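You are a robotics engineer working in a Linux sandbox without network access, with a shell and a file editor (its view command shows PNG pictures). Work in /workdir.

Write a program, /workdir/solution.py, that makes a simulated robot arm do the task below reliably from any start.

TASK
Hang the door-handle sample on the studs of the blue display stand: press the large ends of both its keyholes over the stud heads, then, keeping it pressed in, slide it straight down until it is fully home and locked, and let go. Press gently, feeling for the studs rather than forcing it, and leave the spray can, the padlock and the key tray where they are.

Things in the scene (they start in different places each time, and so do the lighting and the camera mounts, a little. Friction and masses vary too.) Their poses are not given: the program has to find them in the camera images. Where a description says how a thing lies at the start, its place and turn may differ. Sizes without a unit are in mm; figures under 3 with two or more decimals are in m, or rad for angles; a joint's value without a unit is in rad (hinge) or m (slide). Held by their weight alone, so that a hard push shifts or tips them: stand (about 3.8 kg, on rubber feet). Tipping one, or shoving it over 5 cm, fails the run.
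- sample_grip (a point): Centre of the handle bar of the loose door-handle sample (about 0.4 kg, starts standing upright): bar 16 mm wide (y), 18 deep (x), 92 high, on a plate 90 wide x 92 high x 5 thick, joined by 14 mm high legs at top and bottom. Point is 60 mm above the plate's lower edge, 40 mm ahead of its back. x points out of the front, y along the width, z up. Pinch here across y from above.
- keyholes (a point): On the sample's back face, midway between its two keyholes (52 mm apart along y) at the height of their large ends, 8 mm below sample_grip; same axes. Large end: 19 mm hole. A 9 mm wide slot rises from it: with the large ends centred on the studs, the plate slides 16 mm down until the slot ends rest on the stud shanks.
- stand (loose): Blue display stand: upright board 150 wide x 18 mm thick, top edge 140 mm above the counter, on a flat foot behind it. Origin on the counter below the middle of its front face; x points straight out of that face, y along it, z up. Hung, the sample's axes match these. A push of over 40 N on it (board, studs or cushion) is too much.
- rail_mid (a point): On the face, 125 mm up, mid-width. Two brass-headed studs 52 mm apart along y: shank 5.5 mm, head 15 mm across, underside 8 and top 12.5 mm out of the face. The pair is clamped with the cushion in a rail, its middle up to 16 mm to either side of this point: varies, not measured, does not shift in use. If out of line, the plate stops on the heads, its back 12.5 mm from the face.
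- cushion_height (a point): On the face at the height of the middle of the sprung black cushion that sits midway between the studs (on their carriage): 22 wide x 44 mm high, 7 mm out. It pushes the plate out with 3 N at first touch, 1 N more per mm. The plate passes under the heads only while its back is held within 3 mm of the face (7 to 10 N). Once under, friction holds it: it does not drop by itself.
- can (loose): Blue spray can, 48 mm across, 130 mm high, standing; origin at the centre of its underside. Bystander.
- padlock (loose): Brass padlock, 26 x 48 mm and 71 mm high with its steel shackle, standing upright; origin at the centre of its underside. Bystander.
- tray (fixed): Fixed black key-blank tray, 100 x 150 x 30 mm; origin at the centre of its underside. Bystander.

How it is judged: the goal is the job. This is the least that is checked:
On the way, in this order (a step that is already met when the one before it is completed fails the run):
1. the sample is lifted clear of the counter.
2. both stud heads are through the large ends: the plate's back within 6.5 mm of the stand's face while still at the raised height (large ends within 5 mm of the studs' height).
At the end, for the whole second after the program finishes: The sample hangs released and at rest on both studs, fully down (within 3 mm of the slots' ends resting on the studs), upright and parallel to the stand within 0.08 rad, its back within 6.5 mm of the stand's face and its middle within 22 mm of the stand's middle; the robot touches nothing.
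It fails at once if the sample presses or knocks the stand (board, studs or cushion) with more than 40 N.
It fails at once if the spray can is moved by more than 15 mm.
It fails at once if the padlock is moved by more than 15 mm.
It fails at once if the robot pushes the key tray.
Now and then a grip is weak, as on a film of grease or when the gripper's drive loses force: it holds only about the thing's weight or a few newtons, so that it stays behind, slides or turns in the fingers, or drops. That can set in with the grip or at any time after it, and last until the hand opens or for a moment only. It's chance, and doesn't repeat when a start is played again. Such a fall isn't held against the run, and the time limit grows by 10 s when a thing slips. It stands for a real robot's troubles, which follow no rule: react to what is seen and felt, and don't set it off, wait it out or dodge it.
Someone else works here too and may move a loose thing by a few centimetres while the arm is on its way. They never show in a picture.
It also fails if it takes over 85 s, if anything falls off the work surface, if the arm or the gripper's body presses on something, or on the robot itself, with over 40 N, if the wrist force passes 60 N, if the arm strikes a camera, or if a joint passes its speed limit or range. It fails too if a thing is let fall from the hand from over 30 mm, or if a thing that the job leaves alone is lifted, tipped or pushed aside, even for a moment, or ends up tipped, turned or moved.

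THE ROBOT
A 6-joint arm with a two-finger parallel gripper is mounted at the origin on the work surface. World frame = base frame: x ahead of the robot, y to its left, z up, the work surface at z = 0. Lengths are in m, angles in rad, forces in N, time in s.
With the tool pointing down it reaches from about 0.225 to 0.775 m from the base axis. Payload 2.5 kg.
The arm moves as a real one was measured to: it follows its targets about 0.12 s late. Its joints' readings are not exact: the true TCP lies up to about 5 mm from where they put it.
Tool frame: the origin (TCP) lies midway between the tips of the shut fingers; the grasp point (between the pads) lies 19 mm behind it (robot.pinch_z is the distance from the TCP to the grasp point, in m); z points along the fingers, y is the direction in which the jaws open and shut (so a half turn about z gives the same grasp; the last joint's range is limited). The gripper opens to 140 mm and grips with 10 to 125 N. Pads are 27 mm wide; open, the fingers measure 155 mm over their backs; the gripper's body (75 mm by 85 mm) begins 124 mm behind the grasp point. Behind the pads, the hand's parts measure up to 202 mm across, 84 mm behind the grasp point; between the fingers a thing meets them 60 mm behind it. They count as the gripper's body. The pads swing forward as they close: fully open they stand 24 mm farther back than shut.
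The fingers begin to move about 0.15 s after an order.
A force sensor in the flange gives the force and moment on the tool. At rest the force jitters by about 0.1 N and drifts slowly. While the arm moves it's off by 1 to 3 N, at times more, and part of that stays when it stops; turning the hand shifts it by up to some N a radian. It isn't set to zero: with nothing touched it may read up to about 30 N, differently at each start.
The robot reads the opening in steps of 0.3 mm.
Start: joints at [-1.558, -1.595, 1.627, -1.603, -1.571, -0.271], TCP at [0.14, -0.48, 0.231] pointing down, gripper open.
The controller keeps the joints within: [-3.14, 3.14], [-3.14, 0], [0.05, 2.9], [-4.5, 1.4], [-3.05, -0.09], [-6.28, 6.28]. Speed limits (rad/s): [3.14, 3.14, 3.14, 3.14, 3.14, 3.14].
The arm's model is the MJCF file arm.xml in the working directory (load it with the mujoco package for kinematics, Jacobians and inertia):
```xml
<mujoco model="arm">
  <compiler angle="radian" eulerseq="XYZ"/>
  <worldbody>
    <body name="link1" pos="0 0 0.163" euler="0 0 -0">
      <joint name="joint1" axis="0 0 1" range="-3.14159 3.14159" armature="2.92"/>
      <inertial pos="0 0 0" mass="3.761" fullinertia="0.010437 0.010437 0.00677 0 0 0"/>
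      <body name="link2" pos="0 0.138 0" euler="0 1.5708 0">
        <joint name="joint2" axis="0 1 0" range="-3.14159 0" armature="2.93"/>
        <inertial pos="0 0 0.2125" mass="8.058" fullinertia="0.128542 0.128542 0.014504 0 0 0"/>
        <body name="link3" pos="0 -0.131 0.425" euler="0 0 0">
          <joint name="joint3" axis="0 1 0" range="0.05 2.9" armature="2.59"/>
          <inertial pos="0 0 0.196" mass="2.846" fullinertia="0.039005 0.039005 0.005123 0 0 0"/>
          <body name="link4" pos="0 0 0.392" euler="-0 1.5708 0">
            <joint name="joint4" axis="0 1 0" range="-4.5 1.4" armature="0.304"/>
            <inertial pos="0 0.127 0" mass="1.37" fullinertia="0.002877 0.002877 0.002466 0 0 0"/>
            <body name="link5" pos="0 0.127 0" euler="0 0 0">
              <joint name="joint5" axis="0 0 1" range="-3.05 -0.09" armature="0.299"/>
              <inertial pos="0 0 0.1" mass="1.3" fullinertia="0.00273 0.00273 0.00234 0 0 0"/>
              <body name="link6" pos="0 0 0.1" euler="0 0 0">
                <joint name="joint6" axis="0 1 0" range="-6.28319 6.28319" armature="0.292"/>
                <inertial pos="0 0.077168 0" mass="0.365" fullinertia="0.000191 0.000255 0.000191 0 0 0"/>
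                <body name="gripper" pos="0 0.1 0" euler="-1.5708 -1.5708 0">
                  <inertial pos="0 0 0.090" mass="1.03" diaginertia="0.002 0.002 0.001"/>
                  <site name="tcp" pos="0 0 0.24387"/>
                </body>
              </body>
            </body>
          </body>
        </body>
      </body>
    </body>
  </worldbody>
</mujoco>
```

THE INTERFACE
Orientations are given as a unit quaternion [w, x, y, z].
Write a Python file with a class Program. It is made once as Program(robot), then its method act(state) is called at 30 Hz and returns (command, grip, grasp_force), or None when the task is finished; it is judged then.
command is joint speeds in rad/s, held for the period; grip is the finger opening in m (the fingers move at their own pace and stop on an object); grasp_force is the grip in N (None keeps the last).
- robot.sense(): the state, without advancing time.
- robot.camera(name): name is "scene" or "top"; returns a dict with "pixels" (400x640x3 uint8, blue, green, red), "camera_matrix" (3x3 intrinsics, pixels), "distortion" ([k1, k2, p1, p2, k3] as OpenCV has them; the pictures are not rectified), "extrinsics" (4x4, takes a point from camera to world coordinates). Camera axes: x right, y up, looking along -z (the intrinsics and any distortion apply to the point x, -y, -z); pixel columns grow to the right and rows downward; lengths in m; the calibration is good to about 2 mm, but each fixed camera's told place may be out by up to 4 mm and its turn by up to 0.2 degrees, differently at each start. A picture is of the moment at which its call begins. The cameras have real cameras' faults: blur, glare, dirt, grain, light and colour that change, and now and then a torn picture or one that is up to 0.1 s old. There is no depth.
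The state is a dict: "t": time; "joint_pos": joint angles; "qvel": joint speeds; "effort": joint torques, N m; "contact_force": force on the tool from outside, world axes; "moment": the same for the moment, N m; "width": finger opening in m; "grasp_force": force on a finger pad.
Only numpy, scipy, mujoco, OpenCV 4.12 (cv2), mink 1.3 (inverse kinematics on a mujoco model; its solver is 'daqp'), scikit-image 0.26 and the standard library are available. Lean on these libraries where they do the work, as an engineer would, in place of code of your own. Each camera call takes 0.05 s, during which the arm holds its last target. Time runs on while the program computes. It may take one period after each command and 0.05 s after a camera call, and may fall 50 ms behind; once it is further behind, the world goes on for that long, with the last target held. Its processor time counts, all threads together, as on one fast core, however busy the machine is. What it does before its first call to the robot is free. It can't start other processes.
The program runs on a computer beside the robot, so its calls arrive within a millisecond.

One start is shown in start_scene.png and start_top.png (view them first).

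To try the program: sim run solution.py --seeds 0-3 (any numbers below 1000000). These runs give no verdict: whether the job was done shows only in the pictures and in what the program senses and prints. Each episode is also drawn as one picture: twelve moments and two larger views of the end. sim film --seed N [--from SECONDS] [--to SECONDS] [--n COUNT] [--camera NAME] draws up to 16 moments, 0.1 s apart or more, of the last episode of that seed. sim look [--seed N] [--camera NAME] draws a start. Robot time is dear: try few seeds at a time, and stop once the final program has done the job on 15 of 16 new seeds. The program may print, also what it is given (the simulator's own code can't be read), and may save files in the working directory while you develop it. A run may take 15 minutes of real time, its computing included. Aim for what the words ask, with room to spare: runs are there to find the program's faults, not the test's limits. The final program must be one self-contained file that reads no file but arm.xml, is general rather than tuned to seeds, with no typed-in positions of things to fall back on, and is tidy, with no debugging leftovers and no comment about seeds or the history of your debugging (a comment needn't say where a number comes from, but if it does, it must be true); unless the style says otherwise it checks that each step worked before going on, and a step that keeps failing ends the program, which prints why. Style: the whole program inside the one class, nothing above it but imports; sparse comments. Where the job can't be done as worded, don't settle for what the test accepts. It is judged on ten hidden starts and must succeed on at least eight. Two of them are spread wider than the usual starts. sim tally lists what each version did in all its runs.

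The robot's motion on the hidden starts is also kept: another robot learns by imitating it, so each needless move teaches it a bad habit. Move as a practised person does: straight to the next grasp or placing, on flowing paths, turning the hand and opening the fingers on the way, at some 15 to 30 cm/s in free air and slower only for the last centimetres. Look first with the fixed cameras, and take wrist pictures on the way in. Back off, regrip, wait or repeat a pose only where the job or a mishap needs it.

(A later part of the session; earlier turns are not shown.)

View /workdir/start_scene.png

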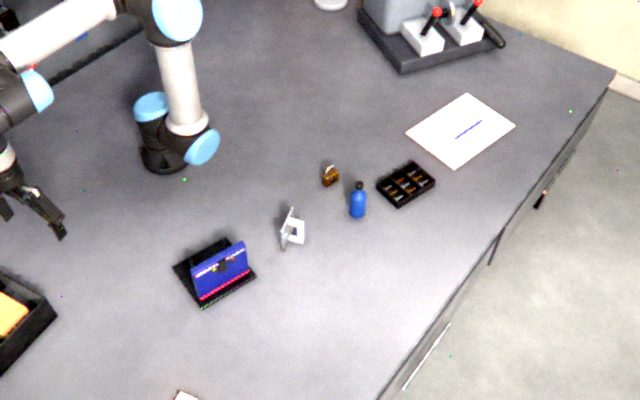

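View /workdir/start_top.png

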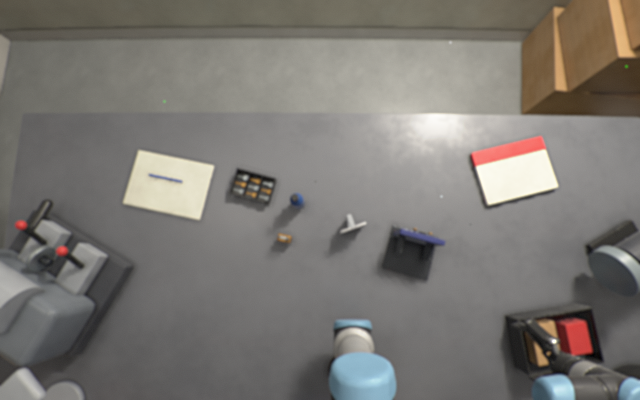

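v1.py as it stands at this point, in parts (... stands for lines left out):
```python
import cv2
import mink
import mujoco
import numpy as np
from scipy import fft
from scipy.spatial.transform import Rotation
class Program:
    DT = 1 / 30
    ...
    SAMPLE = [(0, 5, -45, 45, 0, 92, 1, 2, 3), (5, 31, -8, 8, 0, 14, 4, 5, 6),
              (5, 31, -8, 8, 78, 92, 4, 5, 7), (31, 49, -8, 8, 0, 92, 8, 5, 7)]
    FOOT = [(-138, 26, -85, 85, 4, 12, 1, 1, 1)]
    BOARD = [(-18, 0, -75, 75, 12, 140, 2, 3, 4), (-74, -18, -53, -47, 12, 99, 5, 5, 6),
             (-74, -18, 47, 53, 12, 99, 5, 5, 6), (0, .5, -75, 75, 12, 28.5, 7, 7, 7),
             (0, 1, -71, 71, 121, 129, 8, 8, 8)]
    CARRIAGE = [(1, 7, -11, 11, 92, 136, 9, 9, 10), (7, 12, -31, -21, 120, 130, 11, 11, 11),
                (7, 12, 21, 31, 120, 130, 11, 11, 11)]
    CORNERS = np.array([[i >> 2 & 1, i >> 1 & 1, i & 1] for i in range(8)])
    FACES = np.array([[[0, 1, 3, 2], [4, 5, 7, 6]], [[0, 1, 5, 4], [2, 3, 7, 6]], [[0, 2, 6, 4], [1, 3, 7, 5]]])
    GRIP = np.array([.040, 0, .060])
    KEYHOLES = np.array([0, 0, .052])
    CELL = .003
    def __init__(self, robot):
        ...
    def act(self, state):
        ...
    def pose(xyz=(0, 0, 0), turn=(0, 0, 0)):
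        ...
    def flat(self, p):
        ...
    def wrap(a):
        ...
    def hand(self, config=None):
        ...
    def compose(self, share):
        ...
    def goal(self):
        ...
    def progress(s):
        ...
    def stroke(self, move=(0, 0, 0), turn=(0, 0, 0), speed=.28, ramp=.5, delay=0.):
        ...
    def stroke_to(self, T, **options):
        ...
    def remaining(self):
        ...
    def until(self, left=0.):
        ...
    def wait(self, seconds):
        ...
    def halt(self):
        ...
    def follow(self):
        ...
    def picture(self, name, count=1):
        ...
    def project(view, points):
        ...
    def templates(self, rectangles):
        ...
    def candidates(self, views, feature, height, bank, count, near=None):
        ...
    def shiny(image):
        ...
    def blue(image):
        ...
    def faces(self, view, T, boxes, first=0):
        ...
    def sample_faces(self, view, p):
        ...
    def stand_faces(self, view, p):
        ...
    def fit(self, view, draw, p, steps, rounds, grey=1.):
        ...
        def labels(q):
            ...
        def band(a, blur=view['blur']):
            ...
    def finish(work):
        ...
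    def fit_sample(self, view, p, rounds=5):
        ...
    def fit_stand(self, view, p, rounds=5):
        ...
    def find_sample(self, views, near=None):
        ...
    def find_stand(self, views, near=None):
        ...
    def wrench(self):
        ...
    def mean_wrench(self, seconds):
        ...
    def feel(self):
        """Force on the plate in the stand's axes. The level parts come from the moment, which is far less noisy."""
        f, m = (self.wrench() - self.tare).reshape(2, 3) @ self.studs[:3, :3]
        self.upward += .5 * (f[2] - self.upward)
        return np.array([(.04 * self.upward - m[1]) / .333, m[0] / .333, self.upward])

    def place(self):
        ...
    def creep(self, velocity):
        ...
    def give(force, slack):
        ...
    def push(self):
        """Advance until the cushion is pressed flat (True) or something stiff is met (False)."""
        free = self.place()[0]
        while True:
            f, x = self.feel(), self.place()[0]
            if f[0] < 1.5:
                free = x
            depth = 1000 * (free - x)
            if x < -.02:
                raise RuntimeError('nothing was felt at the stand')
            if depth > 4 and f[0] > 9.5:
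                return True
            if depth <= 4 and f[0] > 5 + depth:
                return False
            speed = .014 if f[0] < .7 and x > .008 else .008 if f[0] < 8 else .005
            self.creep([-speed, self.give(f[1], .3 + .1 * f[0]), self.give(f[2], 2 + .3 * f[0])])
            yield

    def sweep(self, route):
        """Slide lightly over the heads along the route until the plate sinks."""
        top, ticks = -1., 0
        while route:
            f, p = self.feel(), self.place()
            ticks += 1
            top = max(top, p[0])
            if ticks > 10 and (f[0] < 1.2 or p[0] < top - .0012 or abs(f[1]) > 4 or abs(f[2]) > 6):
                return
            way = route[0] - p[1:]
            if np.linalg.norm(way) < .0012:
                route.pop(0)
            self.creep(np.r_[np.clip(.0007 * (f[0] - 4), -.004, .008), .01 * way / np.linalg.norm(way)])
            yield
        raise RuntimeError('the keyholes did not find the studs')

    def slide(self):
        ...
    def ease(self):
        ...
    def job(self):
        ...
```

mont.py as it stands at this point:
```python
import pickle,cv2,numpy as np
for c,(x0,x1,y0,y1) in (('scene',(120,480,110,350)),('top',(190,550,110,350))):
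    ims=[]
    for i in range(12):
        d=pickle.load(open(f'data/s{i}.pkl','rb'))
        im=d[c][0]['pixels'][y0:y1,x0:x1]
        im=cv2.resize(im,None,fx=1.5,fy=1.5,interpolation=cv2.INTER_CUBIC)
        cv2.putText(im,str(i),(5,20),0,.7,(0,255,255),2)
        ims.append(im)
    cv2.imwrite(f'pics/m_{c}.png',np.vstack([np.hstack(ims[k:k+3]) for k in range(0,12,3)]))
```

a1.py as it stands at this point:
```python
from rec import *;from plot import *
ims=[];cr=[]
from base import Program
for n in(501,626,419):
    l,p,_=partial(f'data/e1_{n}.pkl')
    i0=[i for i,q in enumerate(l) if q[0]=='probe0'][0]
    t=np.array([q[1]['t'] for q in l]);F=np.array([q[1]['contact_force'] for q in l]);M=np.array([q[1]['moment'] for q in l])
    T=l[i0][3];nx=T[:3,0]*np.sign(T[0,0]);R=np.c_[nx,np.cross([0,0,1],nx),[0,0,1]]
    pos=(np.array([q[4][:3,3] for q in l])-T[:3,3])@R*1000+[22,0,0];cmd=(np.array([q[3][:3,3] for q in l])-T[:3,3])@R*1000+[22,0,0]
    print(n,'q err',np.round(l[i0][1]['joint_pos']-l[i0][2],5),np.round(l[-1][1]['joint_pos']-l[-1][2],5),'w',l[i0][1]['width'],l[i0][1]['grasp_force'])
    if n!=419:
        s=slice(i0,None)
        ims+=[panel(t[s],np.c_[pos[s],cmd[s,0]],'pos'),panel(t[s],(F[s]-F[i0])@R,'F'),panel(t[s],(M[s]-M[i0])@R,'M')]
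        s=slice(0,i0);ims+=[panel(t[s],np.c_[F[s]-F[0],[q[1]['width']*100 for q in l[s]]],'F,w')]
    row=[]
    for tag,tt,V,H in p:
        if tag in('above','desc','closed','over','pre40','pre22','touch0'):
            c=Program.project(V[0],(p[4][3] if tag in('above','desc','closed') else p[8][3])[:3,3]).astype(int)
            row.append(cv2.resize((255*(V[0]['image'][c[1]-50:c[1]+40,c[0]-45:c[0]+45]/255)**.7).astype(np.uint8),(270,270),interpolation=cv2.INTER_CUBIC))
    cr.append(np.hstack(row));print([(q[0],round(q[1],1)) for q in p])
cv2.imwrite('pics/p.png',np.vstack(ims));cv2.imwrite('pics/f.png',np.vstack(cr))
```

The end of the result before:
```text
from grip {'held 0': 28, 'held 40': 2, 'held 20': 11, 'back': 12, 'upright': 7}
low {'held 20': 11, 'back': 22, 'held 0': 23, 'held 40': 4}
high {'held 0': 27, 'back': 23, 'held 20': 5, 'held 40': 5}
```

```bash
cd /workdir; cat > solution.py <<'E'
import cv2
import mink
import mujoco
import numpy as np
from scipy import fft
from scipy.spatial.transform import Rotation


class Program:
    """Hangs the handle sample on the stand's studs. Each step is a generator that yields once per period."""

    DT = 1 / 30
    # Boxes in mm: x, y and z ranges, then the colour class of the faces normal to x, y and z.
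    SAMPLE = [(0, 5, -45, 45, 0, 92, 1, 2, 3), (5, 31, -8, 8, 0, 14, 4, 5, 6),
              (5, 31, -8, 8, 78, 92, 4, 5, 7), (31, 49, -8, 8, 0, 92, 8, 5, 7)]
    HOLES = [(5, 5.1, y - r, y + r, *z, 9, 9, 9) for y in (-26, 26) for r, z in ((8, (44, 60)), (4.5, (60, 72)))]
    FOOT = [(-138, 26, -85, 85, 4, 12, 1, 1, 1)]
    BOARD = [(-18, 0, -75, 75, 12, 140, 2, 3, 4), (-74, -18, -53, -47, 12, 99, 5, 5, 6),
             (-74, -18, 47, 53, 12, 99, 5, 5, 6), (0, .5, -75, 75, 12, 28.5, 7, 7, 7),
             (0, 1, -71, 71, 121, 129, 8, 8, 8)]
    CARRIAGE = [(1, 7, -11, 11, 92, 136, 9, 9, 10), (7, 12, -31, -21, 120, 130, 11, 11, 11),
                (7, 12, 21, 31, 120, 130, 11, 11, 11)]
    STAND_CLASSES = 11
    CORNERS = np.array([[i >> 2 & 1, i >> 1 & 1, i & 1] for i in range(8)])
    FACES = np.array([[[0, 1, 3, 2], [4, 5, 7, 6]], [[0, 1, 5, 4], [2, 3, 7, 6]], [[0, 2, 6, 4], [1, 3, 7, 5]]])
    GRIP = np.array([.040, 0, .060])
    KEYHOLES = np.array([0, 0, .052])
    STUD_HEIGHT = .125
    CARRY_HEIGHT = .225
    OPENING = .058
    SQUEEZE = 80.
    LEVER = .333  # from the point the moment is read about to the keyholes, along the tool
    CELL = .003
    # Sideways and upward offsets in mm along which the studs are felt for.
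    SEARCH = [(4, 0), (-7, 0), (-7, 3), (7, 3), (7, -3), (-7, -3), (-7, 6), (7, 6), (7, 9), (-4, 9)]

    def __init__(self, robot):
        cv2.setNumThreads(1)
        self.robot = robot
        model = mujoco.MjModel.from_xml_path('arm.xml')
        self.ranges = model.jnt_range
        self.config, self.scratch = mink.Configuration(model), mink.Configuration(model)
        self.task = mink.FrameTask('tcp', 'site', position_cost=1., orientation_cost=.3)
        self.limits = [mink.ConfigurationLimit(model)]
        self.grid = np.dstack(np.meshgrid(.1 + self.CELL * np.arange(256), -.55 + self.CELL * np.arange(384), indexing='ij'))
        self.headings = np.arange(36) * np.pi / 18
        self.upright_bank = self.templates([(-1, 6, -45, 45), (6, 49, -8, 8)])
        self.lying_bank = self.templates([(-46, 46, -45, 45)])
        self.board_bank = self.templates([(-18, 0, -75, 75)])
        self.state = robot.sense()
        self.config.update(self.state['joint_pos'])
        self.target = self.hand()
        self.halt()
        self.opening = self.state['width']
        self.held = None  # the sample's pose in the hand
        self.script = self.job()

    def act(self, state):
        self.state = state
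        try:
            if self.held is not None and state['width'] < .008:
                self.held = None
                self.script.throw(RuntimeError('the sample slipped out of the fingers'))
            else:
                next(self.script)
        except StopIteration:
            return None
        return self.follow(), self.opening, self.SQUEEZE

    # ---- the job

    def job(self):
        sample = None
        for attempt in range(5):
            try:
                if attempt:
                    sample = yield from self.recover()
                if sample is None:
                    sample = self.survey()
                for _ in range(3):
                    if sample[3]:
                        sample = yield from self.set_upright(sample)
                if sample[3]:
                    raise RuntimeError('the sample could not be stood up')
                yield from self.pick(sample, self.plan_grasp(sample))
                yield from self.present()
                yield from self.hang()
                yield from self.release(self.studs[:3, :3] @ (.025, 0, .08))
                yield from self.until()
                print('The sample is hung.')
                return
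            except RuntimeError as trouble:
                print(f'At {self.state["t"]:.1f} s {trouble}.')
                self.halt()
        print('Giving up: the same job has failed five times.')

    def plan_grasp(self, sample):
        """The upright grasp that takes the least joint travel to the sample and on to the stand."""
        def travel(grasp):
            at_stand = self.before_studs(.04, np.linalg.inv(grasp))
            return self.travel([self.above(self.resting(sample) @ grasp), self.above(at_stand), at_stand])
        return self.cheapest(self.grasps(0.), travel, 'the sample or the stand is out of reach')

    def pick(self, sample, grasp):
        """Reach for the bar, looking twice on the way in in case it has been moved, and grip it."""
        back = lambda T, distance: T @ self.pose((0, 0, -distance))
        goal = self.resting(sample) @ grasp
        self.opening = self.OPENING
        self.stroke_to(self.above(goal) if sample[3] else back(goal, .13))
        yield from self.until(.3)
        if sample[3]:
            self.stroke_to(back(goal, .09), speed=.2)
            yield from self.until(.3)
        moved = self.follow_sample(sample)
        if moved is not None:
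            sample, goal = moved, self.resting(moved) @ grasp
            self.stroke_to(back(goal, .1), ramp=.3)
            yield from self.until(.3)
        self.stroke_to(goal, speed=.17)
        while np.linalg.norm(self.hand()[:3, 3] - goal[:3, 3]) > .09:
            yield
        moved = self.follow_sample(sample)
        if moved is not None:
            sample, goal = moved, self.resting(moved) @ grasp
            self.halt()
            self.stroke_to(back(goal, .07), ramp=.25)
            yield from self.until(.1)
            self.stroke_to(goal, speed=.17, ramp=.35)
        yield from self.guarded()
        self.last_seen = sample
        yield from self.grip()
        self.held = np.linalg.inv(grasp)
        self.stroke_to(self.above(goal))
        yield from self.until(.3)

    def grip(self):
        self.opening = 0.
        firm = 0
        for _ in self.wait(1.):
            yield
            firm = firm + 1 if self.state['grasp_force'] > self.SQUEEZE / 2 else 0
            if firm > 2:
                break
        if firm <= 2 or not .011 < self.state['width'] < .019:
            raise RuntimeError('the fingers did not get a firm hold of the bar')

    def present(self):
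        """Carry the sample to the stand and line it up with the studs as the scene camera sees the two."""
        self.stroke_to(self.above(self.before_studs(.04)))
        yield from self.until(.45)
        if (yield from self.follow_stand(self.picture('scene'))):
            self.stroke_to(self.above(self.before_studs(.04)), ramp=.3)
        yield from self.until(.3)
        for _ in range(3):
            self.stroke_to(self.before_studs(.04), speed=.2, ramp=.4)
            yield from self.guarded()
            yield from self.wait(.1)
            view = self.picture('scene', 2)
            if not (yield from self.follow_stand(view)):
                break
        self.tare, self.upward = (yield from self.mean_wrench(.15)), 0.
        offset, sag = self.see_in_hand(view)
        if sag or np.abs(offset).max() > .016:
            self.held = self.held @ self.sagged(sag)
            raise RuntimeError('the sample has shifted in the fingers')
        self.studs = self.studs_at(self.stand) @ self.pose((*-offset, 0))
        self.stroke_to(self.before_studs(.019), ramp=.25)
        yield from self.guarded(.1)

    def hang(self):
        route = [np.array(point) / 1000 for point in self.SEARCH]
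        while not (yield from self.push()):
            yield from self.sweep(route)
        start, least = self.goal(), .012
        for _ in range(3):
            drop, stopped = yield from self.slide(least)
            hooked = yield from self.ease()
            if not hooked:
                self.stroke((0, 0, drop), speed=.02, ramp=.2)
                yield from self.until()
                raise RuntimeError('the plate did not pass under the heads')
            if stopped and drop > least:
                return
            # The heads hold the plate, so it is safe to take a fresh grip.
            held, self.held, self.opening = self.held, None, .035
            yield from self.wait(.4)
            self.stroke_to(self.pose(self.studs[:3, :3] @ (.002, 0, -.005)) @ start, ramp=.25)
            yield from self.until()
            yield from self.grip()
            self.held, least = held, -.002
        raise RuntimeError('the plate would not slide home')

    def release(self, retreat):
        self.held, self.opening = None, self.OPENING
        for _ in self.wait(1.):
            yield
            if self.state['width'] > .035:
                self.stroke(retreat, ramp=.4)
                return
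        raise RuntimeError('the fingers did not open')

    # ---- mishaps

    def recover(self):
        """Get the sample onto the counter and the hand clear of it. Returns where it is, or None before the survey."""
        if not hasattr(self, 'last_seen'):
            return None
        if self.held is None:
            self.last_seen = np.r_[self.hand()[:2, 3], self.last_seen[2:]] if self.hand()[2, 3] > .1 else self.last_seen
            yield from self.release((0, 0, 0))
        elif self.place()[0] < .035 and np.linalg.norm(self.place()) < .05:
            self.stroke(self.studs[:3, 0] * (.04 - self.place()[0]), speed=.05, ramp=.3)
            yield from self.until(.2)
        self.stroke_to(self.above(self.goal()), speed=.2)
        yield from self.until(.2)
        if self.held is not None:
            yield from self.set_down()
        return (yield from self.locate())

    def locate(self):
        yield from self.until()
        (sample,), score = self.find_sample([self.picture('scene', 2)], self.last_seen[:2], .07)
        if score > .68:
            return sample + self.bias
        for swing in (.7, 1.2):
            bearing = min(np.arctan2(self.last_seen[1], self.last_seen[0]) + swing, 1.3)
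            yaw = np.arctan2(*self.goal()[1::-1, 0])
            self.stroke_to(self.pose((.42 * np.cos(bearing), .42 * np.sin(bearing), .26), (0, 0, yaw)) @ self.pose(turn=(np.pi, 0, 0)))
            yield from self.until()
            yield from self.wait(.2)
            fits, score = self.find_sample([self.picture(name, 3) for name in ('scene', 'top')], self.last_seen[:2], .3, fallen=True)
            if score > .5:
                return self.fuse(fits)
        raise RuntimeError('the sample was not found standing, leaning or on its back')

    def set_upright(self, sample):
        """Share a fallen sample's turn between the grasp and the setting down, with the hand tilted for both."""
        for tilt in (.8, .55, 0.):
            goal = lambda grasp: self.resting(sample) @ grasp
            travel = lambda grasp: self.travel([self.above(goal(grasp)), goal(grasp)])
            options = [g for g in self.grasps(sample[3] - tilt) if tilt == 0 or sample[3] > 1.3 and self.fits_in(goal(g))]
            if any(np.isfinite(travel(g)) for g in options):
                break
        yield from self.pick(sample, self.cheapest(options, travel, 'the fallen sample is out of reach'))
        yield from self.set_down()
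        return (yield from self.locate())

    def set_down(self):
        """Put the sample on a free part of the counter, upright if the hand's tilt allows it, else on its back."""
        grasp, here = np.linalg.inv(self.held), self.goal()
        pitch = 0. if -grasp[2, 2] > .45 else np.pi / 2
        radius = np.linalg.norm(self.grid, axis=2)
        merit = 3 * np.minimum(self.room(), .15) - np.linalg.norm(self.grid - here[:2, 3], axis=2) / 2
        merit[(radius < .42) | (radius > .65) | (np.abs(self.grid[..., 1]) > .35)] = -9
        spots = [np.r_[self.grid[cell], heading, pitch] for cell in self.peaks(merit, 4, 20) for heading in self.headings[::3]]
        goal = lambda p: self.resting(p) @ grasp
        spots.sort(key=lambda p: -np.trace(here[:3, :3].T @ goal(p)[:3, :3]))

        def usable(p):
            poses = [goal(p)] + ([self.resting(p) @ self.grasps(pitch - .8)[0]] if pitch else [])
            return all(self.fits_in(T) for T in poses) and np.isfinite(self.travel([self.above(poses[0]), poses[0]]))
        spot = next(filter(usable, spots), None)
        if spot is None:
            raise RuntimeError('there is no room to put the sample down')
        self.last_seen = spot
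        self.stroke_to(self.above(goal(spot)))
        yield from self.until(.3)
        self.stroke_to(self.pose((0, 0, .04)) @ goal(spot), speed=.2)
        yield from self.until()
        yield from self.wait(.15)
        free = (yield from self.mean_wrench(.15))[2]
        self.stroke((0, 0, max(-.06, .028 - self.goal()[2, 3])), speed=.022, ramp=.15)
        while self.remaining() and self.state['contact_force'][2] - free < 5:
            yield
        self.target = self.hand()
        self.halt()
        yield from self.release(-.07 * self.goal()[:3, 2])
        yield from self.until(.35)
        self.stroke_to(self.above(self.goal()))

    def room(self):
        """Distance from each grid cell to the stand or to a coloured thing in the first pictures."""
        taken = np.ones(self.grid.shape[:2], bool)
        for view in self.first_views:
            chroma = cv2.GaussianBlur(view['image'][..., 0] - view['image'][..., 2], (0, 0), 1.2)
            chroma = np.abs(chroma - cv2.blur(chroma, (41, 41)))
            taken &= cv2.dilate(self.rectify(view, chroma, .05), np.ones((9, 9))) > 9
        x, y = np.moveaxis((self.grid - self.stand[:2]) @ self.flat(self.stand)[:2, :2], 2, 0)
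        taken |= (x > -.138) & (x < .026) & (np.abs(y) < .085)
        return cv2.distanceTransform((~taken).astype(np.uint8), cv2.DIST_L2, 5) * self.CELL

    def fits_in(self, hand):
        """Whether the hand's low parts stay clear of the other things."""
        outline = [(0, side * width, -back, 1) for back, width in ((0, .03), (.06, .06), (.1, .07), (.15, .04), (.2, .04))
                   for side in (-1, 0, 1)]
        points = np.array(outline) @ hand.T
        cells = np.round((points[points[:, 2] < .18, :2] - self.grid[0, 0]) / self.CELL).astype(int)
        return (self.free[tuple(np.clip(cells, 0, np.array(self.free.shape) - 1).T)] > .025).all()

    # ---- touch

    def wrench(self):
        return np.r_[self.state['contact_force'], self.state['moment']]

    def mean_wrench(self, seconds):
        readings = []
        for _ in self.wait(seconds):
            yield
            readings.append(self.wrench())
        return np.mean(readings, 0)

    def feel(self):
        """Force on the plate in the stand's axes. The level parts come from the moment, which is far less noisy."""
        force, moment = (self.wrench() - self.tare).reshape(2, 3) @ self.studs[:3, :3]
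        self.upward += .6 * (force[2] - self.upward)
        return np.array([(self.GRIP[0] * self.upward - moment[1]) / self.LEVER, moment[0] / self.LEVER, self.upward])

    def place(self):
        """The keyholes' position relative to the studs' roots, in the stand's axes."""
        return (np.linalg.inv(self.studs) @ self.hand() @ self.held @ np.r_[self.KEYHOLES, 1])[:3]

    def creep(self, velocity):
        self.base[:3, 3] += self.studs[:3, :3] @ velocity * self.DT

    @staticmethod
    def give(force, slack):
        return np.clip(.0012 * (force - np.clip(force, -slack, slack)), -.006, .006)

    def push(self):
        """Advance until the cushion is pressed flat (True) or something stiff is met (False)."""
        free = self.place()[0]
        for _ in self.wait(8):
            force, gap = self.feel(), self.place()[0]
            if force[0] < 1.5:
                free = gap
            depth = 1000 * (free - gap)
            if gap < -.012 or depth > 5 and force[0] < 5:
                break
            if depth > 3.5 and force[0] > 9.3:
                return True
            if depth <= 3.5 and force[0] > 5 + depth:
                return False
            speed = .012 if force[0] < .7 else .008 if force[0] < 7.5 else .005
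            self.creep([-speed, self.give(force[1], .3 + .1 * force[0]), self.give(force[2], 2 + .3 * force[0])])
            yield
        raise RuntimeError('the plate did not meet the cushion firmly')

    def sweep(self, route):
        """Slide lightly over the heads along the route until the plate sinks or catches."""
        highest = -1.
        for tick, _ in enumerate(self.wait(15)):
            force, place = self.feel(), self.place()
            highest = max(highest, place[0])
            if tick > 6 and (force[0] < 1.2 or place[0] < highest - .0012 or abs(force[1]) > 4 or abs(force[2]) > 6):
                self.snags += 1
                if self.snags > 8:
                    break
                return
            way = route[0] - place[1:]
            if np.linalg.norm(way) < .0012:
                route.pop(0)
                if not route:
                    break
            self.creep(np.r_[np.clip(.0007 * (force[0] - 4), -.004, .008), .01 * way / np.linalg.norm(way)])
            yield
        raise RuntimeError('the keyholes did not find the studs')

    def slide(self, least):
        """Slide down, pressed in. Returns how far the hand went and whether it met a stop."""
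        start = self.place()
        for _ in self.wait(5):
            force, (inward, _, drop) = self.feel(), start - self.place()
            if force[2] > (10.5 if drop > .012 else 15):
                return drop, True
            if drop > .023 or inward > .007:
                break
            speed = 0 if force[0] < 6.5 else .013 if drop < least else .006
            self.creep([np.clip(.0006 * (force[0] - 9.5), -.003, .004), self.give(force[1], .7), -speed])
            yield
        return drop, False

    def ease(self):
        """Let the cushion push the plate out. True if the heads hold it back."""
        start = self.place()[0]
        for _ in self.wait(2):
            force = self.feel()
            if force[0] < -.5:
                return True
            if self.place()[0] - start > .01:
                break
            self.creep([.008, self.give(force[1], 1.), self.give(force[2] - 4, 1.)])
            yield
        return False

    # ---- geometry

    @staticmethod
    def pose(xyz=(0, 0, 0), turn=(0, 0, 0)):
        T = np.eye(4)
        T[:3, :3] = Rotation.from_rotvec(turn).as_matrix()
        T[:3, 3] = xyz
        return T

    def flat(self, p):
        return self.pose((p[0], p[1], 0), (0, 0, p[2]))

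    def resting(self, sample):
        """A sample on the counter is x, y, heading, and how far it is tipped back over its lower edge."""
        return self.flat(sample) @ self.pose(turn=(0, -sample[3], 0))

    def studs_at(self, stand):
        """A stand is x, y, heading, and the studs' shift along the rail."""
        return self.flat(stand) @ self.pose((0, stand[3], self.STUD_HEIGHT))

    def sagged(self, angle):
        return self.pose(self.GRIP, (0, -angle, 0)) @ self.pose(-self.GRIP)

    def grasps(self, lean):
        return [self.pose(self.GRIP, (0, lean, 0)) @ self.pose(turn=turn) for turn in ((np.pi, 0, 0), (0, np.pi, 0))]

    def before_studs(self, gap, held=None):
        return self.studs @ self.pose((gap, 0, 0) - self.KEYHOLES) @ np.linalg.inv(self.held if held is None else held)

    def above(self, T):
        return self.pose((0, 0, self.CARRY_HEIGHT - T[2, 3])) @ T

    def hand(self, joints=None):
        """Pose of the grasp point."""
        self.scratch.update(self.state['joint_pos'] if joints is None else joints)
        return self.scratch.get_transform_frame_to_world('tcp', 'site').as_matrix() @ self.pose((0, 0, -self.robot.pinch_z))

    def solve(self, config, T):
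        self.task.set_target(mink.SE3.from_matrix(T @ self.pose((0, 0, self.robot.pinch_z))))
        for _ in range(2):
            config.integrate_inplace(mink.solve_ik(config, [self.task], self.DT, 'daqp', 1e-6, limits=self.limits), self.DT)

    def travel(self, poses):
        """Joint travel through the poses; infinite if the arm cannot follow them or folds up too tightly."""
        joints, total = self.config.q, 0.
        for end in poses:
            start = self.hand(joints)
            move, turn = self.difference(start, end)
            for k in np.linspace(.2, 1, 5):
                self.solve(self.scratch, self.shifted(start, k * move, k * turn))
                total += np.linalg.norm(self.scratch.q - joints)
                joints = self.scratch.q
                if (np.abs(joints[:, None] - self.ranges) < .15).any() or joints[2] > 2.6:
                    return np.inf
            if np.linalg.norm(self.hand(joints) - end) > .005:
                return np.inf
        return total

    @staticmethod
    def cheapest(options, cost, complaint):
        costs = [cost(option) for option in options]
        if not np.isfinite(costs).any():
            raise RuntimeError(complaint)
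        return options[np.argmin(costs)]

    @staticmethod
    def difference(start, end):
        return end[:3, 3] - start[:3, 3], Rotation.from_matrix(end[:3, :3] @ start[:3, :3].T).as_rotvec()

    def shifted(self, T, move, turn):
        out = self.pose(T[:3, 3] + move, turn)
        out[:3, :3] = out[:3, :3] @ T[:3, :3]
        return out

    # ---- motion: the hand's path is a sum of smooth strokes, which overlap to round the corners

    def stroke(self, move, turn=(0, 0, 0), speed=.28, ramp=.5):
        move, turn = np.array(move, float), np.array(turn, float)
        if np.linalg.norm(move) > 1e-4 or np.linalg.norm(turn) > 1e-3:
            span = ramp + max(ramp, np.linalg.norm(move) / speed, np.linalg.norm(turn) / 1.5)
            self.strokes.append(dict(move=move, turn=turn, t=0., span=span, ramp=ramp))

    def stroke_to(self, T, **pace):
        self.stroke(*self.difference(self.goal(), T), **pace)

    @staticmethod
    def progress(stroke):
        ramp, span = stroke['ramp'], stroke['span']
        t = min(stroke['t'], span)
        rise = lambda u: 0. if u < 0 else u - ramp / 2 if u > ramp else (u - ramp / np.pi * np.sin(np.pi * u / ramp)) / 2
        return (rise(t) - rise(t - span + ramp)) / (span - ramp)

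    def compose(self, share):
        T = self.base.copy()
        for stroke in self.strokes:
            T = self.shifted(T, share(stroke) * stroke['move'], share(stroke) * stroke['turn'])
        return T

    def goal(self):
        return self.compose(lambda stroke: 1.)

    def remaining(self):
        return max([stroke['span'] - stroke['t'] for stroke in self.strokes], default=0.)

    def until(self, left=0.):
        while self.remaining() > left:
            yield

    def guarded(self, left=0.):
        free = self.state['contact_force']
        for _ in self.until(left):
            yield
            if np.linalg.norm(self.state['contact_force'] - free) > 14:
                self.target = self.hand()
                raise RuntimeError('the hand met something on its way')
            free = free + .1 * (self.state['contact_force'] - free)

    def wait(self, seconds):
        for _ in range(round(seconds / self.DT)):
            yield

    def halt(self):
        self.base, self.strokes = self.target.copy(), []

    def follow(self):
        for stroke in self.strokes:
            stroke['t'] += self.DT
        self.target = self.compose(self.progress)
        if self.remaining() <= 0:
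            self.halt()
        start = self.config.q
        self.solve(self.config, self.target)
        speeds = (self.config.q - start) / self.DT
        speeds /= max(1., np.abs(speeds).max() / 2.4)
        self.config.update(start + speeds * self.DT)
        return speeds

    # ---- finding things

    def survey(self):
        views = self.first_views = [self.picture(name, 3) for name in ('scene', 'top')]
        fits, score = self.find_sample(views)
        if score < .45:
            raise RuntimeError('the sample was not found')
        sample = self.fuse(fits)
        x, y, heading = self.candidates(views, self.blue, .14, self.board_bank, 1)[0]
        starts = [(x, y, heading, 0), (x - .018 * np.cos(heading), y - .018 * np.sin(heading), heading - np.pi, 0)]
        stand, _ = self.best(self.fit_stand(views[0], p, 2) for p in starts)
        stand, _ = self.best(self.fit_stand(views[0], np.r_[stand[:3], shift], 0) for shift in np.arange(-.016, .017, .004))
        self.stand, self.stand_score = self.finish(self.fit_stand(views[0], stand, 5, 4))
        if self.stand_score < .35:
            raise RuntimeError('the stand was not found')
        self.studs = self.pose((*self.bias[:2], 0)) @ self.studs_at(self.stand)
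        self.last_seen = sample
        return sample

    def fuse(self, fits):
        """Average the two cameras, and keep the step from the scene camera's estimate to that average."""
        self.bias = (fits[1] - fits[0]) / 2 * (1, 1, 0, 0)
        return np.mean(fits, 0)

    def find_sample(self, views, near=None, reach=None, fallen=False):
        upright = self.candidates(views, self.shiny, .092, self.upright_bank, 3, near, reach)
        starts = [np.r_[p, 0] for p in upright]
        if fallen:
            starts += [np.r_[(self.flat(p) @ (.04, 0, 0, 1))[:2], p[2], .45] for p in upright[:2]]
            for x, y, heading in self.candidates(views, self.grey, .005, self.lying_bank, 2, near, reach):
                starts += [np.r_[x + .046 * np.cos(a), y + .046 * np.sin(a), a, np.pi / 2] for a in heading + np.arange(4) * np.pi / 2]
        found, best = None, -np.inf
        for start in starts:
            fits = [self.finish(self.fit_sample(view, start, 5)) for view in views]
            score = np.mean([s for _, s in fits]) - (.08 if 0 < start[3] < 1 else 0)
            if score > best:
                found, best = [p for p, _ in fits], score
            if best > .62 and not fallen:
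                break
        return found, best

    def follow_sample(self, sample):
        """The sample's new pose if it has been moved, else None."""
        view, expected = self.picture('scene'), sample - self.bias
        seen, score = self.finish(self.fit_sample(view, expected, 3))
        if sample[3] or score > .55 and np.linalg.norm(seen[:2] - expected[:2]) < .004:
            return None
        (found,), better = self.find_sample([view], expected[:2], .07)
        turn = (found[2] - expected[2] + np.pi) % (2 * np.pi) - np.pi
        if better < max(.45, score - .02) or abs(turn) > .6 or np.linalg.norm(found[:2] - expected[:2]) < .004:
            return None
        return found + self.bias

    def follow_stand(self, view):
        """Update the stand's pose. True if it has been moved."""
        view = dict(view, hidden=view['hidden'] + self.faces(view, self.hand() @ self.held, [(-10, 55, -52, 52, -6, 98, 0, 0, 0)]))
        seen, score = yield from self.fit_stand(view, self.stand, 2)
        if score > .7 * self.stand_score and np.linalg.norm(seen[:2] - self.stand[:2]) < .003:
            return False
        shifts = [(x, y, 0, 0) for x in np.arange(-.04, .041, .01) for y in np.arange(-.04, .041, .01) if np.hypot(x, y) < .045]
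        start, _ = self.best(self.fit_stand(view, self.stand + shift, 0) for shift in shifts)
        found, better = self.best(self.fit_stand(view, p, 6) for p in (start, seen))
        if better < .6 * self.stand_score or np.linalg.norm(found[:2] - self.stand[:2]) < .003:
            return False
        self.stand = found
        self.studs = self.pose((*self.bias[:2], 0)) @ self.studs_at(found)
        return True

    def see_in_hand(self, view):
        """The held sample's level offset from where the joints put it, and how far it has sagged about the pinch."""
        nominal, behind = self.hand() @ self.held, self.stand_faces(view, self.stand)

        def draw(view, p):
            return behind + self.faces(view, nominal @ self.pose((p[0], p[1], 0)) @ self.sagged(p[2]), self.SAMPLE, self.STAND_CLASSES)

        def fit(start, rounds):
            return self.fit(view, draw, start, (.002, .002), rounds, backdrop=self.STAND_CLASSES)
        start = np.r_[-self.bias[:2] @ nominal[:2, :2], 0]
        level, score = self.finish(fit(start, 6))
        turned, other = self.best(fit(start + (0, 0, sag), 3) for sag in (.25, .5, .75, 1.))
        return (turned[:2], turned[2]) if other > score + .02 else (level[:2], 0.)

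    # ---- pictures

    def picture(self, name, count=1):
        hand, jaw = self.hand(), 500 * self.state['width']
        frames = [self.robot.camera(name) for _ in range(count)]
        pixels = [frame['pixels'] for frame in frames]
        if count == 3:
            pixels = [np.clip(pixels[0], np.minimum(*pixels[1:]), np.maximum(*pixels[1:]))]
        view = dict(image=np.mean(pixels, 0, dtype=np.float32), K=frames[0]['camera_matrix'], k1=frames[0]['distortion'][0],
                    T=frames[0]['extrinsics'], blur=.8 if name == 'scene' else 1.1)
        finger = [(15, jaw, jaw + 10, -45, 20), (18, jaw - 2, jaw + 28, -75, -45), (20, 5, jaw / 2 + 62, -130, -75)]
        gripper = [(-x, x, *sorted((side * a, side * b)), *z, 0, 0, 0) for x, a, b, *z in finger for side in (-1, 1)]
        view['hidden'] = self.faces(view, hand, gripper + [(-42, 42, -45, 45, -330, -115, 0, 0, 0)])
        return view

    @staticmethod
    def project(view, points):
        c = (points - view['T'][:3, 3]) @ view['T'][:3, :3]
        n = c[..., :2] * (1, -1) / -c[..., 2:]
        return n * (1 + view['k1'] * (n * n).sum(-1, keepdims=True)) * np.diag(view['K'])[:2] + view['K'][:2, 2]

    def rectify(self, view, image, height):
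        uv = self.project(view, np.dstack([self.grid, np.full(self.grid.shape[:2], height)]))
        return cv2.remap(image, uv.astype(np.float32), None, cv2.INTER_LINEAR, borderMode=cv2.BORDER_REPLICATE)

    @staticmethod
    def grey(image):
        return cv2.GaussianBlur(np.minimum(np.minimum(image[..., 0], image[..., 1]), image[..., 2]), (0, 0), .7)

    def shiny(self, image):
        grey = self.grey(image)
        return grey - cv2.medianBlur(grey.astype(np.uint8), 15)

    @staticmethod
    def blue(image):
        return cv2.GaussianBlur(image[..., 0] - np.maximum(image[..., 1], image[..., 2]), (0, 0), 1)

    def templates(self, rectangles):
        """Spectra of a band-passed outline (rectangles in mm) at every heading."""
        u = (np.arange(183) - 91) * self.CELL * 1000 / 3
        x, y = np.meshgrid(u, u, indexing='ij')
        bank = np.zeros((len(self.headings), *self.grid.shape[:2]), np.float32)
        for template, a in zip(bank, self.headings):
            lx, ly = x * np.cos(a) + y * np.sin(a), y * np.cos(a) - x * np.sin(a)
            shape = sum((lx > r[0]) & (lx < r[1]) & (ly > r[2]) & (ly < r[3]) for r in rectangles).astype(np.float32)
            shape = cv2.resize(shape, (61, 61), interpolation=cv2.INTER_AREA)
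            shape = cv2.GaussianBlur(shape, (0, 0), 1) - cv2.GaussianBlur(shape, (0, 0), 3)
            template[:61, :61] = shape / np.linalg.norm(shape)
        return fft.rfft2(np.roll(bank, (-30, -30), (1, 2))).conj()

    def candidates(self, views, feature, height, bank, count, near=None, reach=None):
        """The best matches (x, y, heading) of an outline lying at a height above the counter."""
        total = 0
        for view in views:
            plan = self.rectify(view, feature(view['image']), height)
            plan -= cv2.GaussianBlur(plan, (0, 0), 3)
            total = total + plan / np.sqrt(cv2.blur(plan * plan, (35, 35)) + 5)
        scores = fft.irfft2(bank * fft.rfft2(total))
        best = scores.max(0)
        if near is not None:
            best[np.linalg.norm(self.grid - near, axis=2) > reach] = -np.inf
        return [np.r_[self.grid[i, j], self.headings[scores[:, i, j].argmax()]] for i, j in self.peaks(best, count, 4)]

    @staticmethod
    def peaks(values, count, apart):
        for _ in range(count):
            i, j = np.unravel_index(values.argmax(), values.shape)
            yield i, j
            values[max(i - apart, 0):i + apart + 1, max(j - apart, 0):j + apart + 1] = -np.inf

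    def faces(self, view, T, boxes, first=0):
        """The boxes' faces that the camera sees, back to front, as (corners in pixels, colour class)."""
        boxes = np.array(boxes, float)
        ends = boxes[:, :6].reshape(-1, 3, 2) / 1000
        eye = (view['T'][:3, 3] - T[:3, 3]) @ T[:3, :3]
        corners = ends[:, None, :, 0] + self.CORNERS * (ends[:, None, :, 1] - ends[:, None, :, 0])
        uv = self.project(view, corners @ T[:3, :3].T + T[:3, 3])
        return [(uv[i, self.FACES[axis, int(eye[axis] > ends[i, axis, 1])]], first + int(boxes[i, 6 + axis]))
                for i in np.argsort(ends.mean(2) @ (np.sign(eye) * (100, 1, .1)))
                for axis in range(3) if not ends[i, axis, 0] <= eye[axis] <= ends[i, axis, 1]]

    def stand_faces(self, view, stand):
        T = self.flat(stand)
        carriage = np.array(self.CARRIAGE) + 1000 * stand[3] * np.array([0, 0, 1, 1, 0, 0, 0, 0, 0])
        return self.faces(view, T, self.FOOT) + self.faces(view, T, np.vstack([self.BOARD, carriage]))

    def fit_sample(self, view, start, rounds):
        boxes = self.SAMPLE + (self.HOLES if start[3] > 1 else [])
        steps = (.0015, .0015, .04, .04)[:4 if 0 < start[3] < 1 else 3]
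        return self.fit(view, lambda view, p: self.faces(view, self.resting(p), boxes), start, steps, rounds)

    def fit_stand(self, view, start, rounds, free=3):
        return self.fit(view, self.stand_faces, start, (.0015, .0015, .02, .002)[:free], rounds, brightness=.3)

    def fit(self, view, draw, start, steps, rounds, brightness=1., backdrop=0):
        """Robust Gauss-Newton fit of drawn faces, their colours free, to the band-passed picture.

        Only the parameters that have a step move. Returns them and the share of the picture that is explained.
        """
        p = np.array(start, float)
        polygons = draw(view, p)
        classes = max(c for _, c in polygons) + 1
        corners = np.vstack([f for f, c in polygons if c > backdrop])
        x, y = np.maximum(corners.min(0) - 8, 0).astype(int)
        right, bottom = np.maximum(corners.max(0) + 9, 0).astype(int)
        image = view['image'][y:bottom, x:right]
        h, w = image.shape[:2]
        if min(h, w) < 10:
            return p, 0.
        cells = (np.arange(4 * h) // 4 * w * classes)[:, None] + np.arange(4 * w) // 4 * classes
        clear = np.ones((h, w), np.float32)
        for f, _ in view['hidden']:
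            cv2.fillConvexPoly(clear, np.round((f - (x, y)) * 16).astype(np.int32), 0, 8, 4)
        clear = cv2.erode(clear, np.ones((2, 2)))[..., None]
        wide = lambda a: cv2.blur(cv2.blur(a, (9, 9)), (9, 9))
        share = wide(clear)[..., None] + 1e-3

        def band(a, blur=view['blur']):
            a = cv2.GaussianBlur(a, (0, 0), blur)
            return (a - wide(a * clear) / share).reshape(h * w, -1)

        def labels(q):
            out = np.zeros((4 * h, 4 * w), np.uint8)
            for f, c in draw(view, q):
                cv2.fillConvexPoly(out, np.round((f - (x, y)) * 64 + 24).astype(np.int32), c, 8, 4)
            return out

        seen = band(image - (1 - brightness) * image.mean(2, keepdims=True), .6)
        for left in range(rounds, -1, -1):
            cover = np.bincount((cells + labels(p)).ravel(), minlength=h * w * classes).reshape(h, w, -1).astype(np.float32) / 16
            inside = (cover[..., backdrop + 1:].sum(2) > .3).astype(np.uint8)
            used = cv2.dilate(inside, np.ones((7, 7), np.uint8)).ravel() * clear.ravel() > 0
            if used.sum() < 60:
                return p, 0.
            A, b = band(cover)[used, 1:], seen[used]
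            weight = np.ones((len(b), 1), np.float32)
            for _ in range(2):
                solver = np.linalg.inv((A * weight).T @ A + .02 * np.eye(classes - 1, dtype=np.float32)) @ (A * weight).T
                colours = solver @ b
                error = b - A @ colours
                square = (error * error).sum(1, keepdims=True)
                weight = 1 / (1 + square / (6 * np.median(square) + 1))
            if not left:
                return p, 1 - square.sum() / ((b * b).sum() + 1)
            palette = np.zeros((256, 1, 3), np.float32)
            palette[1:classes, 0] = colours
            paint = lambda q: cv2.resize(cv2.LUT(cv2.merge([labels(q)] * 3), palette), (w, h), interpolation=cv2.INTER_AREA)
            nudges = np.eye(len(steps), len(p)) * np.c_[list(steps)]
            slopes = [band(paint(p + d) - paint(p - d))[used] / 2 for d in nudges]
            J = np.array([(D - A @ (solver @ D)).ravel() for D in slopes])
            Jw = J * np.repeat(weight, 3) / ((weight * square).mean() + .01)
            p += np.clip(1.4 * np.linalg.solve(Jw @ J.T + np.eye(len(steps)), Jw @ error.ravel()), -3, 3) @ nudges
            yield

    @staticmethod
    def finish(fit):
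        try:
            while True:
                next(fit)
        except StopIteration as end:
            return end.value

    def best(self, fits):
        return max(map(self.finish, fits), key=lambda result: result[1])
E
python3 - <<'E'
s=open('/workdir/solution.py').read()
s=s.replace("merit = 3 * np.minimum(self.room(), .15)","merit = 3 * np.minimum(self.free, .15)")
s=s.replace("""        if self.held is None:
            self.last_seen = np.r_""","""        self.free = self.room()
        if self.held is None:
            self.last_seen = np.r_""")
s=s.replace("""        route = [np.array(point) / 1000 for point in self.SEARCH]
        while not (yield from self.push()):
            yield from self.sweep(route)
""","""        route = [np.array(point) / 1000 for point in self.SEARCH]
        for _ in range(8):
            if (yield from self.push()):
                break
            yield from self.sweep(route)
        else:
            raise RuntimeError('the plate kept catching on the heads')
""")
s=s.replace("""                self.snags += 1
                if self.snags > 8:
                    break
""","")
open('/workdir/solution.py','w').write(s)
w=open('/workdir/wrap.txt').read()
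w+='''    def see_in_hand(s,view):
        o=super().see_in_hand(view);s.notes.setdefault('inhand',[]).append((view,s.hand(),s.held,s.stand,s.bias,o));print('inhand',(o[0]*1000).round(1),o[1],round(s.state['t'],1));return o
    def follow_sample(s,p):
        o=super().follow_sample(p)
        if o is not None: print('moved',((o-p)*1000).round(1),round(s.state['t'],1))
        return o
    def follow_stand(s,v):
        p=s.stand;o=yield from super().follow_stand(v)
        if o: print('stand moved',((s.stand-p)*1000).round(1),round(s.state['t'],1))
        return o
    def push(s):
        o=yield from super().push();print('push',o,(s.place()*1000).round(1),round(s.state['t'],1));return o
    def slide(s,l):
        o=yield from super().slide(l);print('slide',o[1],(s.place()*1000).round(1));return o
    def find_sample(s,*a,**k):
        o=super().find_sample(*a,**k);print('find',np.round(o[0],3).tolist(),round(float(o[1]),2));return o
'''
open('/workdir/wrap.txt','w').write(w)
E
cat > t2.py <<'E'
import pickle,time,numpy as np,cv2
from solution import Program
np.set_printoptions(precision=4,suppress=True,linewidth=170)
class R:
    pinch_z=.0188
    def __init__(s,i): s.d=pickle.load(open(f'data/s{i}.pkl','rb'));s.n=0
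    def sense(s): return s.d['st']
    def camera(s,c): s.n+=1;return s.d[c][s.n%5]
ims=[]
for i in range(12):
    P=Program(R(i));t=time.time();a=P.survey();t1=time.time();P.plan_grasp(a);t2=time.time()
    print(i,a,P.stand,round(P.stand_score,2),round(t1-t,2),round(t2-t1,2))
    r=P.room();g=P.rectify(P.first_views[1],P.first_views[1]['image'],.05).astype(np.uint8);g[r==0,1]=255;ims.append(g[::-1,::-1])
cv2.imwrite('pics/f.png',np.vstack([np.hstack(ims[k:k+4]) for k in range(0,12,4)]))
E
OMP_NUM_THREADS=1 python3 t2.py
```

View /workdir/pics/f.png

```text
0 [0.6121 0.1885 1.3325 0.    ] [ 0.5013 -0.2175  5.941   0.0102] 0.8 0.45 0.01
1 [0.5021 0.0655 4.088  0.    ] [ 0.6263 -0.1193  0.3177 -0.0021] 0.59 0.44 0.02
2 [0.6278 0.2178 3.6906 0.    ] [ 0.4189 -0.2812 -0.2877  0.0019] 0.81 0.43 0.01
3 [0.4749 0.2102 5.8744 0.    ] [ 0.4014 -0.1848  0.0572 -0.0144] 0.83 1.35 0.01
4 [0.6002 0.3529 2.8574 0.    ] [ 0.5529 -0.2287  6.141  -0.0139] 0.56 1.19 0.01
5 [0.4714 0.3918 5.8854 0.    ] [ 0.5095 -0.1835 -0.2939  0.0044] 0.84 0.76 0.01
6 [0.4749 0.3044 5.3709 0.    ] [ 0.5256 -0.1153 -0.084   0.0159] 0.83 0.85 0.01
7 [0.4258 0.2906 5.6374 0.    ] [ 0.5538 -0.2028  0.2053  0.0116] 0.78 0.68 0.01
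8 [0.553  0.1101 2.2105 0.    ] [ 0.5696 -0.1417  0.1978  0.009 ] 0.68 0.44 0.01
9 [0.6232 0.1536 0.2728 0.    ] [ 0.4928 -0.0472 -0.1951 -0.0071] 0.84 0.86 0.01
10 [0.5702 0.2126 5.2154 0.    ] [ 0.6562 -0.2576  6.0367  0.0004] 0.8 0.73 0.01
11 [0.4353 0.1405 2.9427 0.    ] [ 0.4137 -0.1511  5.9564 -0.0117] 0.77 0.88 0.01
```

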